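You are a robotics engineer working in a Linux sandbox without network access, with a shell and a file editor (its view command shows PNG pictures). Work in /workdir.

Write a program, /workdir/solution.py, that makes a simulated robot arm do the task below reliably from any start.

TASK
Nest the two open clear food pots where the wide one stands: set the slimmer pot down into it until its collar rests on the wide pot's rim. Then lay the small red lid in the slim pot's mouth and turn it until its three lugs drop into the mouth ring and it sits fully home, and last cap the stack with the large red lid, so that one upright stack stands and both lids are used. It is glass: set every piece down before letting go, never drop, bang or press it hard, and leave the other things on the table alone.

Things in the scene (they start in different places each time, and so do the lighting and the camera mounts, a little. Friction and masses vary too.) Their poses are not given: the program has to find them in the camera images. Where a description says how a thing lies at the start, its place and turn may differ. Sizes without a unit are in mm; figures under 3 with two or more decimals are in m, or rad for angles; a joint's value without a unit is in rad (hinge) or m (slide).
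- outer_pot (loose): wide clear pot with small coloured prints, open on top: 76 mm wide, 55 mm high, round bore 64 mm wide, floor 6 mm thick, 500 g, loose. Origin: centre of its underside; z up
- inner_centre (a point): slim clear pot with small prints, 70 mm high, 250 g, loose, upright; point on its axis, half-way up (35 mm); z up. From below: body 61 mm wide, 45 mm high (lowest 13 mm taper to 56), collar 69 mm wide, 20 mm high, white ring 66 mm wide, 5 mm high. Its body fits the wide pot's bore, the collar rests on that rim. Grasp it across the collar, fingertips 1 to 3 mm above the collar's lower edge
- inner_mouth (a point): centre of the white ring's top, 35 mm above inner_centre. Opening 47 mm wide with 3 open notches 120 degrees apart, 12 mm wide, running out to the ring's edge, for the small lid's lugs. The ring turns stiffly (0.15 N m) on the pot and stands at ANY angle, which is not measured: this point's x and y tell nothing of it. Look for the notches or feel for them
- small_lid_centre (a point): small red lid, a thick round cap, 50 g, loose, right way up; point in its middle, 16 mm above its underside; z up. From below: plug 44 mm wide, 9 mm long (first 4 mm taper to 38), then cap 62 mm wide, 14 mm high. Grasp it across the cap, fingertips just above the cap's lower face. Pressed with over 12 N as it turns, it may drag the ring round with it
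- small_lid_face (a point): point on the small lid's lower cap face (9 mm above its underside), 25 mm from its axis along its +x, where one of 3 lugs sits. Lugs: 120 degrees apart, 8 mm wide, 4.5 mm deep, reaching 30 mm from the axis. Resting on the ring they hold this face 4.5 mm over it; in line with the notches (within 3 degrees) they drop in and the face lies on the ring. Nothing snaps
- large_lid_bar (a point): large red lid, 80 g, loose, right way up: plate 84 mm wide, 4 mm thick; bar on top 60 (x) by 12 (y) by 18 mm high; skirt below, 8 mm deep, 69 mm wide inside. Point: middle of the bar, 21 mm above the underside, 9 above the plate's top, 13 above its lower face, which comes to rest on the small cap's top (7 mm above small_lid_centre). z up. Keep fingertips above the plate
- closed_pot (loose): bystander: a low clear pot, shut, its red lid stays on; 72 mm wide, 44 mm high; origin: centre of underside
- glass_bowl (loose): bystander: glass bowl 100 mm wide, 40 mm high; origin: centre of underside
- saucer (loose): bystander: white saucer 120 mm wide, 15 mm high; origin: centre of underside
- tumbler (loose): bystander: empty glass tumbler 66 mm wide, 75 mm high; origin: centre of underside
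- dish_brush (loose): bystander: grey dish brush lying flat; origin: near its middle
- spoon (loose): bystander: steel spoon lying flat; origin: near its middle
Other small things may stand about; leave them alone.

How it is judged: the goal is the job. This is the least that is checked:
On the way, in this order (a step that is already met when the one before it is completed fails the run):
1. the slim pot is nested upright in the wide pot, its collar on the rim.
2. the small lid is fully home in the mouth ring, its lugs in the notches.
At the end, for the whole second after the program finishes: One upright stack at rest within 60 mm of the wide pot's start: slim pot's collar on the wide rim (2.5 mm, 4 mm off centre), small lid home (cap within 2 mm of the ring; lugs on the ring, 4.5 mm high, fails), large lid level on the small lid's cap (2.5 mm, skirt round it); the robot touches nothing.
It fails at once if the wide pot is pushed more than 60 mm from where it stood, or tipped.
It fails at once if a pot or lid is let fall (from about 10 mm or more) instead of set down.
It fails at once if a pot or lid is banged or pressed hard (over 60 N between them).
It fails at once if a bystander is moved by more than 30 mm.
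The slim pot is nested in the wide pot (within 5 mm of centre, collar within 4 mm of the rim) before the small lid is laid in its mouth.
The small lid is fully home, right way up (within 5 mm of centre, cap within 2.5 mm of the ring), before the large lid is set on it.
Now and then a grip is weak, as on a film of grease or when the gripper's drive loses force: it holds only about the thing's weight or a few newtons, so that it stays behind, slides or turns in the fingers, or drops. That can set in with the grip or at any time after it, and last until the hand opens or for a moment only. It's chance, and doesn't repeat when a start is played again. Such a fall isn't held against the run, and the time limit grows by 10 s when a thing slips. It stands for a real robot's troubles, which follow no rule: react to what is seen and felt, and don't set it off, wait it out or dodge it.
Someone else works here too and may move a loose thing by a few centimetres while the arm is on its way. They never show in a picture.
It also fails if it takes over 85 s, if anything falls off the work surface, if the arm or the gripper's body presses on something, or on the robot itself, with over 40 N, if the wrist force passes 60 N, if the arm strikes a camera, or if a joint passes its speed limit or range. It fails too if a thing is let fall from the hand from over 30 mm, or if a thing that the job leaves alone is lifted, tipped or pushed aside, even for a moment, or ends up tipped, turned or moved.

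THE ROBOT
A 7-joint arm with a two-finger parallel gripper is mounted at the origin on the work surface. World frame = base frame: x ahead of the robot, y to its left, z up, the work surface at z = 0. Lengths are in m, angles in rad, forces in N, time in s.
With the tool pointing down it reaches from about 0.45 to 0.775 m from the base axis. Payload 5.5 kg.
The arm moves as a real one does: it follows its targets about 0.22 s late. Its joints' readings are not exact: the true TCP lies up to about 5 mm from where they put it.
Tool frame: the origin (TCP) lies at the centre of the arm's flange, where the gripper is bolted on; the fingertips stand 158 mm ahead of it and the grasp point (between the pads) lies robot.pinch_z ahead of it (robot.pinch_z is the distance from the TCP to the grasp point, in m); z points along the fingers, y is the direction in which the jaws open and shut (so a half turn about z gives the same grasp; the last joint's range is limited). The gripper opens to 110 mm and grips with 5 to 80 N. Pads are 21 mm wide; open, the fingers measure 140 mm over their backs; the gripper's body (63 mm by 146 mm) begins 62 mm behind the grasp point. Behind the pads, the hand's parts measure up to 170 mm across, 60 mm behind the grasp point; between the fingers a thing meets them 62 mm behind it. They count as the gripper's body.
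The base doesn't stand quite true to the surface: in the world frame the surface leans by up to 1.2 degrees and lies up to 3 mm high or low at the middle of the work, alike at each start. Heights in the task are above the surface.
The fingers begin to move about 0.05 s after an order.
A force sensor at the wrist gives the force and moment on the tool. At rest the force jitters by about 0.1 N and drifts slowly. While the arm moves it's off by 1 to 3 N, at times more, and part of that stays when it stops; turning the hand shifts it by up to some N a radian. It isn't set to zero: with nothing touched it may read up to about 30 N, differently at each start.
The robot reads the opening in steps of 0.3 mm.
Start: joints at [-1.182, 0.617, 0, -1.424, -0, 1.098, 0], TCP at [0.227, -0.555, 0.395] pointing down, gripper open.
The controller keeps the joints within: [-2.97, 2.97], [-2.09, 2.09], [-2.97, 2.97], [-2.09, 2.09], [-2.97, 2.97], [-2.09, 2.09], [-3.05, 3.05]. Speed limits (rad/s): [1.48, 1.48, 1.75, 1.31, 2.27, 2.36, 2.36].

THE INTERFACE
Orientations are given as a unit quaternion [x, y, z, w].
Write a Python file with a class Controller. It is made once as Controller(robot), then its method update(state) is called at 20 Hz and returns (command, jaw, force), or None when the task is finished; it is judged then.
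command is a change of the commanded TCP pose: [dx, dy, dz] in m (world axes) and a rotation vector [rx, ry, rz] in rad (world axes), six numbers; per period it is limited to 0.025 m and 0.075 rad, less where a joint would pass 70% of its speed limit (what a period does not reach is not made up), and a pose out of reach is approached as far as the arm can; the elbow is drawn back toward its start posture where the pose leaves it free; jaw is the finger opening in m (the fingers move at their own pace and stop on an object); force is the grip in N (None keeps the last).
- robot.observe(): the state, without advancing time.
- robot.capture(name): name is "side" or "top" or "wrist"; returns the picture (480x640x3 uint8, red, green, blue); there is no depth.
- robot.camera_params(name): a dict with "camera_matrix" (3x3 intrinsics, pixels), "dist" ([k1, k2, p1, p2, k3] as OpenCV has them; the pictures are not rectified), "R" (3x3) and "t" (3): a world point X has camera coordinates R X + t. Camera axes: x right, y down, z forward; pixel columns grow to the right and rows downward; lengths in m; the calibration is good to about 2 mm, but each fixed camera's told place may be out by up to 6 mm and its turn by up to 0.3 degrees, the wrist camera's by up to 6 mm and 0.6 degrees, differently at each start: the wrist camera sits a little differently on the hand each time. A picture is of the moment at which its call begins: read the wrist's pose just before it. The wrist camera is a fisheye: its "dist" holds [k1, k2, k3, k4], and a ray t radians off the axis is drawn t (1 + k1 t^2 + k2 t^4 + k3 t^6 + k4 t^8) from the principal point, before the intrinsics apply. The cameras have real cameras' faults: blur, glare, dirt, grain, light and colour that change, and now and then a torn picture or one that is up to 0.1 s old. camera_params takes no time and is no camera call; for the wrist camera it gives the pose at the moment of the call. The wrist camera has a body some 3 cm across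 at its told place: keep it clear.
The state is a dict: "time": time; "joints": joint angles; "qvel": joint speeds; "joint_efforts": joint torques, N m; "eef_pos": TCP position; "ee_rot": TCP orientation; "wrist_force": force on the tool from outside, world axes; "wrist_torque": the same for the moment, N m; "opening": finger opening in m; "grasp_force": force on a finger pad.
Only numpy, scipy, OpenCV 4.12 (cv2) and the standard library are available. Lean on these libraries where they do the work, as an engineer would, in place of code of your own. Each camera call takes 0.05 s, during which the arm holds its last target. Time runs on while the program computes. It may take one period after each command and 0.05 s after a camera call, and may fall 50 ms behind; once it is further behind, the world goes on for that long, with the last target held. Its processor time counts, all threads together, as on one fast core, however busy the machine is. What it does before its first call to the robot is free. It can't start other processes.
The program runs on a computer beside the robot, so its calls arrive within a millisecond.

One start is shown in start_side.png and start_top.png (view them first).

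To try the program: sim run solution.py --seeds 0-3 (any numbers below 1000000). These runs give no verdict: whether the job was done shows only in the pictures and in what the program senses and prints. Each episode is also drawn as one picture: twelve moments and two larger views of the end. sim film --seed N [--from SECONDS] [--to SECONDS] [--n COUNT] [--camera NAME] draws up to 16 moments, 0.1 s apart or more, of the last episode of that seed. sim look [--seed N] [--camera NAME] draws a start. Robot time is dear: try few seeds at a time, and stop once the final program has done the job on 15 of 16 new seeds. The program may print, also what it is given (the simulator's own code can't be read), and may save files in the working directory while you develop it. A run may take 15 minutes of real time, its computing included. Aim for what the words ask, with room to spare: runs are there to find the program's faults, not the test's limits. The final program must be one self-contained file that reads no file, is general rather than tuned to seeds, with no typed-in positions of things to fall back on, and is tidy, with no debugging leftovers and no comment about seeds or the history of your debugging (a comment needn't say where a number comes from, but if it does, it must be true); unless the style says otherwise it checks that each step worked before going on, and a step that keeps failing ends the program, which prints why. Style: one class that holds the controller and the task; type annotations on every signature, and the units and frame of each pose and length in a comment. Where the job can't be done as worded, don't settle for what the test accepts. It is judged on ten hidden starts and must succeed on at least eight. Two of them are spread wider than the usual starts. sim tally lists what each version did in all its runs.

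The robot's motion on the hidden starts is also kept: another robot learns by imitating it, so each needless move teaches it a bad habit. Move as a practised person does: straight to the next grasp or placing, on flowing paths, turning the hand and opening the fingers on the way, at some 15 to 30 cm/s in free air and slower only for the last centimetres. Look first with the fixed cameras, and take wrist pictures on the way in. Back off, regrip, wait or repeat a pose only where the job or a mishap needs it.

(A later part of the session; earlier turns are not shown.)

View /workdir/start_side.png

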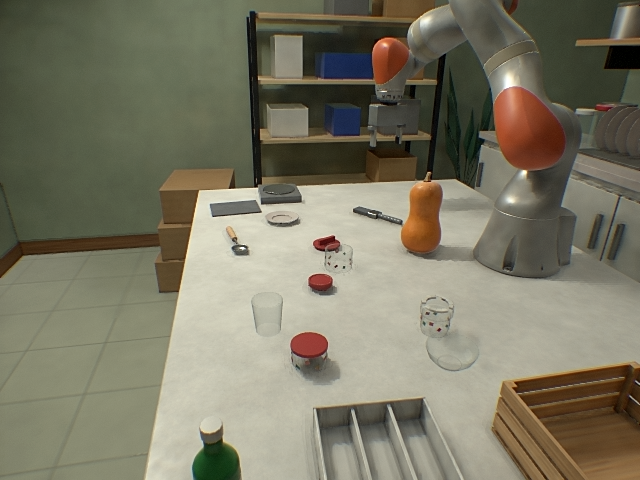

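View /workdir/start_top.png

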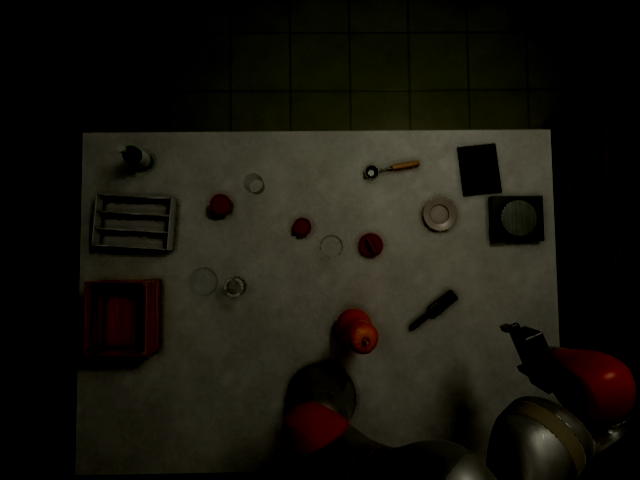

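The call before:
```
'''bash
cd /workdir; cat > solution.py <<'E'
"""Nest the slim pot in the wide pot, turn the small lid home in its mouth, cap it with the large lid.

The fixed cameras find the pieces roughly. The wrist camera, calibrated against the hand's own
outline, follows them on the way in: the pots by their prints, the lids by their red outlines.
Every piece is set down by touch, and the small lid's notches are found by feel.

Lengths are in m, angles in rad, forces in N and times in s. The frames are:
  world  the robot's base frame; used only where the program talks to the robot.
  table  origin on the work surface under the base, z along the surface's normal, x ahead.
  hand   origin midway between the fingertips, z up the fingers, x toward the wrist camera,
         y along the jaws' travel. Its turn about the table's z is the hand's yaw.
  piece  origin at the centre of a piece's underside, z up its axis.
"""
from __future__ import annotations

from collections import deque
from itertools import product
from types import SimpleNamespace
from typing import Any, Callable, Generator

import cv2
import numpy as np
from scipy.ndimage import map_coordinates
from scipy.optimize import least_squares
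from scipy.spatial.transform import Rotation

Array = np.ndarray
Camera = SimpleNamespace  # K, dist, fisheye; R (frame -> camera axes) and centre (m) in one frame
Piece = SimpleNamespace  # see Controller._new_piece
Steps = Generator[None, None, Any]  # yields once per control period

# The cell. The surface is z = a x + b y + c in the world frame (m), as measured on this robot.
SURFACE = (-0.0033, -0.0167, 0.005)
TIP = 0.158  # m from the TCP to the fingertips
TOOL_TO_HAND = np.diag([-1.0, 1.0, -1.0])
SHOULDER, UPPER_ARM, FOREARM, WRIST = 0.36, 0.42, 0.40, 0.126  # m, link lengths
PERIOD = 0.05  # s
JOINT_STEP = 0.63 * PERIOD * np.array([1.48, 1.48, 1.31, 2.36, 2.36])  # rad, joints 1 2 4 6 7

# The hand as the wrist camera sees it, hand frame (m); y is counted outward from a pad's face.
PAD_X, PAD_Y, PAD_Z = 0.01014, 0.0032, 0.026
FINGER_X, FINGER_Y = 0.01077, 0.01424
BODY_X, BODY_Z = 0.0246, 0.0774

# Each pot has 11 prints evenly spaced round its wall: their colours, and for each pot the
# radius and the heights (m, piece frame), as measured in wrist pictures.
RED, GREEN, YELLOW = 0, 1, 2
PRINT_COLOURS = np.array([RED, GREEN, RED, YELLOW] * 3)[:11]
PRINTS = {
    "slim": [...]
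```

View /workdir/pics/a.png

```text
DBG survey {'wide': (([0.478, 0.088, 0.984]), ([0.98, 0.77, 0.77])), 'slim': (([ 0.47, -0.13,  1.18]), ([1.18, 0.74, 0.71])), 'small': (([0.572, 0.145, 1.189]), ([1.19, 0.92, 0.75])), 'large': (([ 0.582, -0.078,  1.643]), ([1.64, 0.66, 0.64])), 'closed': (([0.663, 0.387, 1.383]), ([1.38, 0.79, 0.65]))}
0 True True {'wrist': 0, 'side': 2, 'top': 0} [ 74.935   1.175 135.448] 0.075 0.185
DBG survey {'wide': (([0.575, 0.04 , 1.043]), ([1.04, 0.84, 0.74])), 'slim': (([0.57 , 0.22 , 1.187]), ([1.19, 0.82, 0.79])), 'small': (([ 0.663, -0.01 ,  1.683]), ([1.68, 1.  , 0.73])), 'large': (([ 0.548, -0.173,  1.72 ]), ([1.72, 0.75, 0.7 ])), 'closed': (([0.685, 0.415, 1.519]), ([1.52, 0.76, 0.69]))}
1 True True {'wrist': 0, 'side': 2, 'top': 0} [ 73.948  -5.13  136.382] 0.046 0.188
DBG survey {'wide': (([0.505, 0.065, 1.022]), ([1.02, 0.82, 0.71])), 'slim': (([ 0.538, -0.205,  1.112]), ([1.11, 0.73, 0.72])), 'small': (([ 0.615, -0.058,  1.461]), ([1.46, 0.98, 0.91])), 'large': (([0.575, 0.225, 1.679]), ([1.68, 0.91, 0.78])), 'closed': (([0.685, 0.365, 1.395]), ([1.4 , 0.9 , 0.59]))}
2 True True {'wrist': 0, 'side': 2, 'top': 0} [ 76.474  -0.634 137.845] 0.047 0.183
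DBG survey {'wide': (([ 0.483, -0.093,  1.06 ]), ([1.06, 0.86, 0.82])), 'slim': (([0.648, 0.005, 1.205]), ([1.21, 0.81, 0.8 ])), 'small': (([ 0.578, -0.283,  1.879]), ([1.88, 0.82, 0.82])), 'large': (([0.52 , 0.26 , 1.587]), ([1.59, 0.87, 0.49])), 'closed': (([0.712, 0.335, 0.939]), ([0.97, 0.94, 0.75]))}
3 True True {'wrist': 0, 'side': 2, 'top': 0} [ 71.297  -0.488 134.789] 0.043 0.162
DBG survey {'wide': (([ 0.5  , -0.03 ,  0.928]), ([0.93, 0.84, 0.8 ])), 'slim': (([0.585, 0.125, 1.03 ]), ([1.03, 0.78, 0.73])), 'small': (([0.685, 0.125, 1.592]), ([1.59, 1.07, 0.85])), 'large': (([ 0.518, -0.258,  1.403]), ([1.4 , 0.71, 0.66])), 'closed': (([0.69 , 0.36 , 1.394]), ([1.39, 0.73, 0.6 ]))}
4 True True {'wrist': 0, 'side': 2, 'top': 0} [ 70.634  -1.333 142.017] 0.042 0.18
DBG survey {'wide': (([0.418, 0.107, 1.08 ]), ([1.08, 0.85, 0.75])), 'slim': (([ 0.53 , -0.218,  1.014]), ([1.01, 0.79, 0.79])), 'small': (([0.568, 0.175, 1.736]), ([1.74, 0.94, 0.84])), 'large': (([ 0.612, -0.047,  1.71 ]), ([1.71, 0.79, 0.61])), 'closed': (([0.692, 0.365, 1.356]), ([1.36, 0.79, 0.67]))}
5 True True {'wrist': 0, 'side': 2, 'top': 0} [ 67.891   0.301 139.686] 0.043 0.171
DBG survey {'wide': (([ 0.478, -0.123,  0.903]), ([0.9 , 0.77, 0.75])), 'slim': (([ 0.612, -0.145,  0.9  ]), ([0.9 , 0.75, 0.72])), 'small': (([0.602, 0.15 , 1.527]), ([1.53, 0.85, 0.82])), 'large': (([0.455, 0.16 , 1.521]), ([1.52, 0.83, 0.79])), 'closed': (([0.698, 0.375, 1.419]), ([1.42, 0.76, 0.54]))}
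6 True True {'wrist': 0, 'side': 2, 'top': 0} [ 71.774   0.947 133.007] 0.043 0.183
DBG survey {'wide': (([0.512, 0.03 , 1.037]), ([1.04, 0.86, 0.77])), 'slim': (([0.702, 0.055, 1.153]), ([1.15, 0.77, 0.73])), 'small': (([ 0.505, -0.18 ,  1.554]), ([1.55, 0.85, 0.76])), 'large': (([0.46 , 0.195, 1.534]), ([1.53, 0.75, 0.56])), 'closed': (([0.715, 0.34 , 1.172]), ([1.17, 0.78, 0.62]))}
7 True True {'wrist': 0, 'side': 2, 'top': 0} [ 71.508  -3.5   136.173] 0.048 0.181
DBG survey {'wide': (([0.442, 0.025, 1.033]), ([1.03, 0.67, 0.65])), 'slim': (([ 0.51 , -0.095,  1.046]), ([1.05, 0.75, 0.68])), 'small': (([ 0.617, -0.053,  0.67 ]), ([0.67, 0.62, 0.49])), 'large': (([0.532, 0.192, 0.756]), ([0.76, 0.42, 0.4 ])), 'closed': (([0.643, 0.34 , 0.464]), ([0.76, 0.46, 0.44]))}
8 True True {'wrist': 0, 'side': 2, 'top': 0} [ 73.359  -3.364 136.017] 0.044 0.171
DBG survey {'wide': (([ 0.592, -0.033,  1.037]), ([1.04, 0.76, 0.75])), 'slim': (([0.605, 0.152, 1.003]), ([1.  , 0.71, 0.7 ])), 'small': (([ 0.483, -0.178,  1.263]), ([1.26, 1.04, 0.79])), 'large': (([0.69 , 0.092, 1.306]), ([1.31, 0.84, 0.69])), 'closed': (([0.675, 0.408, 1.303]), ([1.3 , 0.86, 0.74]))}
9 True True {'wrist': 0, 'side': 2, 'top': 0} [ 72.741   0.635 135.072] 0.038 0.171
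DBG survey {'wide': (([ 0.6  , -0.015,  1.086]), ([1.09, 0.77, 0.77])), 'slim': (([ 0.415, -0.163,  1.126]), ([1.13, 0.75, 0.73])), 'small': (([0.698, 0.015, 1.546]), ([1.55, 1.03, 0.88])), 'large': (([0.528, 0.172, 1.708]), ([1.71, 0.82, 0.77])), 'closed': (([0.665, 0.35 , 1.387]), ([1.39, 0.86, 0.62]))}
10 True True {'wrist': 0, 'side': 2, 'top': 0} [ 75.52   -4.179 140.031] 0.043 0.168
DBG survey {'wide': (([0.458, 0.045, 0.989]), ([0.99, 0.9 , 0.71])), 'slim': (([ 0.57 , -0.113,  0.868]), ([0.87, 0.74, 0.72])), 'small': (([0.425, 0.19 , 1.441]), ([1.44, 0.96, 0.75])), 'large': (([ 0.448, -0.108,  1.351]), ([1.35, 0.67, 0.66])), 'closed': (([0.708, 0.34 , 1.359]), ([1.36, 0.9 , 0.64]))}
11 True True {'wrist': 0, 'side': 2, 'top': 0} [ 76.567  -0.222 139.231] 0.039 0.165
DBG survey {'wide': (([0.488, 0.13 , 1.086]), ([1.09, 0.81, 0.76])), 'slim': (([0.558, 0.277, 1.019]), ([1.02, 0.84, 0.75])), 'small': (([0.6  , 0.083, 1.718]), ([1.72, 1.04, 0.78])), 'large': (([ 0.575, -0.115,  1.69 ]), ([1.69, 0.77, 0.75])), 'closed': (([0.663, 0.345, 1.607]), ([1.61, 0.71, 0.61]))}
12 True True {'wrist': 0, 'side': 2, 'top': 0} [ 69.868  -1.283 133.478] 0.04 0.168
DBG survey {'wide': (([0.52 , 0.125, 1.183]), ([1.18, 0.91, 0.77])), 'slim': (([0.365, 0.26 , 0.986]), ([0.99, 0.78, 0.77])), 'small': (([ 0.47 , -0.145,  1.79 ]), ([1.79, 0.93, 0.75])), 'large': (([0.607, 0.005, 1.771]), ([1.77, 0.8 , 0.63])), 'closed': (([0.67 , 0.367, 1.46 ]), ([1.46, 0.77, 0.61]))}
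13 True True {'wrist': 0, 'side': 2, 'top': 0} [ 72.753   1.482 134.088] 0.04 0.173
DBG survey {'wide': (([ 0.602, -0.023,  1.091]), ([1.09, 0.8 , 0.77])), 'slim': (([ 0.43 , -0.27 ,  1.019]), ([1.02, 0.85, 0.78])), 'small': (([ 0.722, -0.015,  1.768]), ([1.77, 0.88, 0.69])), 'large': (([0.57 , 0.257, 1.639]), ([1.64, 0.82, 0.64])), 'closed': (([0.64 , 0.33 , 1.517]), ([1.52, 0.68, 0.63]))}
14 True True {'wrist': 0, 'side': 2, 'top': 0} [ 74.821   0.503 135.948] 0.043 0.17
DBG survey {'wide': (([0.485, 0.145, 1.209]), ([1.21, 0.83, 0.79])), 'slim': (([ 0.592, -0.248,  1.012]), ([1.01, 0.82, 0.77])), 'small': (([0.6  , 0.2  , 1.658]), ([1.66, 1.01, 0.91])), 'large': (([ 0.64 , -0.045,  1.634]), ([1.63, 0.74, 0.71])), 'closed': (([0.663, 0.34 , 1.571]), ([1.57, 0.8 , 0.79]))}
15 True True {'wrist': 0, 'side': 2, 'top': 0} [ 69.949  -6.622 134.039] 0.042 0.158
DBG survey {'wide': (([ 0.542, -0.093,  0.99 ]), ([0.99, 0.73, 0.71])), 'slim': (([0.57 , 0.188, 1.144]), ([1.14, 0.79, 0.74])), 'small': (([0.67 , 0.083, 1.41 ]), ([1.41, 0.96, 0.74])), 'large': (([ 0.5  , -0.215,  1.511]), ([1.51, 0.62, 0.61])), 'closed': (([0.658, 0.357, 1.453]), ([1.45, 0.74, 0.61]))}
16 True True {'wrist': 0, 'side': 2, 'top': 0} [ 74.803  -2.271 134.119] 0.038 0.148
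DBG survey {'wide': (([ 0.452, -0.1  ,  0.936]), ([0.94, 0.84, 0.74])), 'slim': (([0.545, 0.01 , 1.142]), ([1.14, 0.78, 0.78])), 'small': (([0.525, 0.192, 1.411]), ([1.41, 1.04, 0.69])), 'large': (([ 0.492, -0.21 ,  1.6  ]), ([1.6 , 0.72, 0.58])), 'closed': (([0.64 , 0.352, 1.413]), ([1.41, 0.75, 0.59]))}
17 True True {'wrist': 0, 'side': 2, 'top': 0} [ 68.48   -2.404 133.325] 0.039 0.157
DBG survey {'wide': (([ 0.448, -0.005,  0.828]), ([0.86, 0.83, 0.75])), 'slim': (([0.663, 0.11 , 1.05 ]), ([1.05, 0.76, 0.7 ])), 'small': (([0.498, 0.325, 1.567]), ([1.57, 1.05, 0.91])), 'large': (([ 0.61 , -0.158,  1.497]), ([1.5 , 0.72, 0.69])), 'closed': (([0.688, 0.38 , 1.331]), ([1.33, 0.76, 0.7 ]))}
18 True True {'wrist': 0, 'side': 2, 'top': 0} [ 75.345   0.216 133.   ] 0.04 0.157
DBG survey {'wide': (([ 0.495, -0.078,  1.097]), ([1.1 , 0.81, 0.76])), 'slim': (([0.57 , 0.218, 1.095]), ([1.09, 0.77, 0.77])), 'small': (([0.592, 0.075, 1.523]), ([1.52, 1.07, 0.64])), 'large': (([ 0.39 , -0.268,  1.789]), ([1.79, 0.94, 0.8 ])), 'closed': (([0.698, 0.387, 1.437]), ([1.44, 0.78, 0.68]))}
19 True True {'wrist': 0, 'side': 2, 'top': 0} [ 74.372  -3.81  136.668] 0.04 0.159
DBG survey {'wide': (([ 0.598, -0.033,  1.008]), ([1.01, 0.76, 0.74])), 'slim': (([ 0.468, -0.125,  1.064]), ([1.06, 0.78, 0.77])), 'small': (([0.578, 0.068, 1.613]), ([1.61, 0.88, 0.47])), 'large': (([0.485, 0.202, 0.725]), ([0.85, 0.77, 0.72])), 'closed': (([0.69 , 0.325, 1.502]), ([1.5 , 0.76, 0.57]))}
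20 True True {'wrist': 0, 'side': 2, 'top': 0} [ 70.997  -0.696 135.242] 0.039 0.157
DBG survey {'wide': (([ 0.535, -0.023,  1.09 ]), ([1.09, 0.84, 0.78])), 'slim': (([0.665, 0.055, 1.029]), ([1.03, 0.79, 0.76])), 'small': (([ 0.668, -0.118,  1.597]), ([1.6 , 0.89, 0.84])), 'large': (([0.552, 0.135, 1.693]), ([1.69, 0.83, 0.7 ])), 'closed': (([0.695, 0.345, 1.348]), ([1.35, 0.78, 0.77]))}
21 True True {'wrist': 0, 'side': 2, 'top': 0} [ 70.276  -1.772 135.615] 0.038 0.167
```

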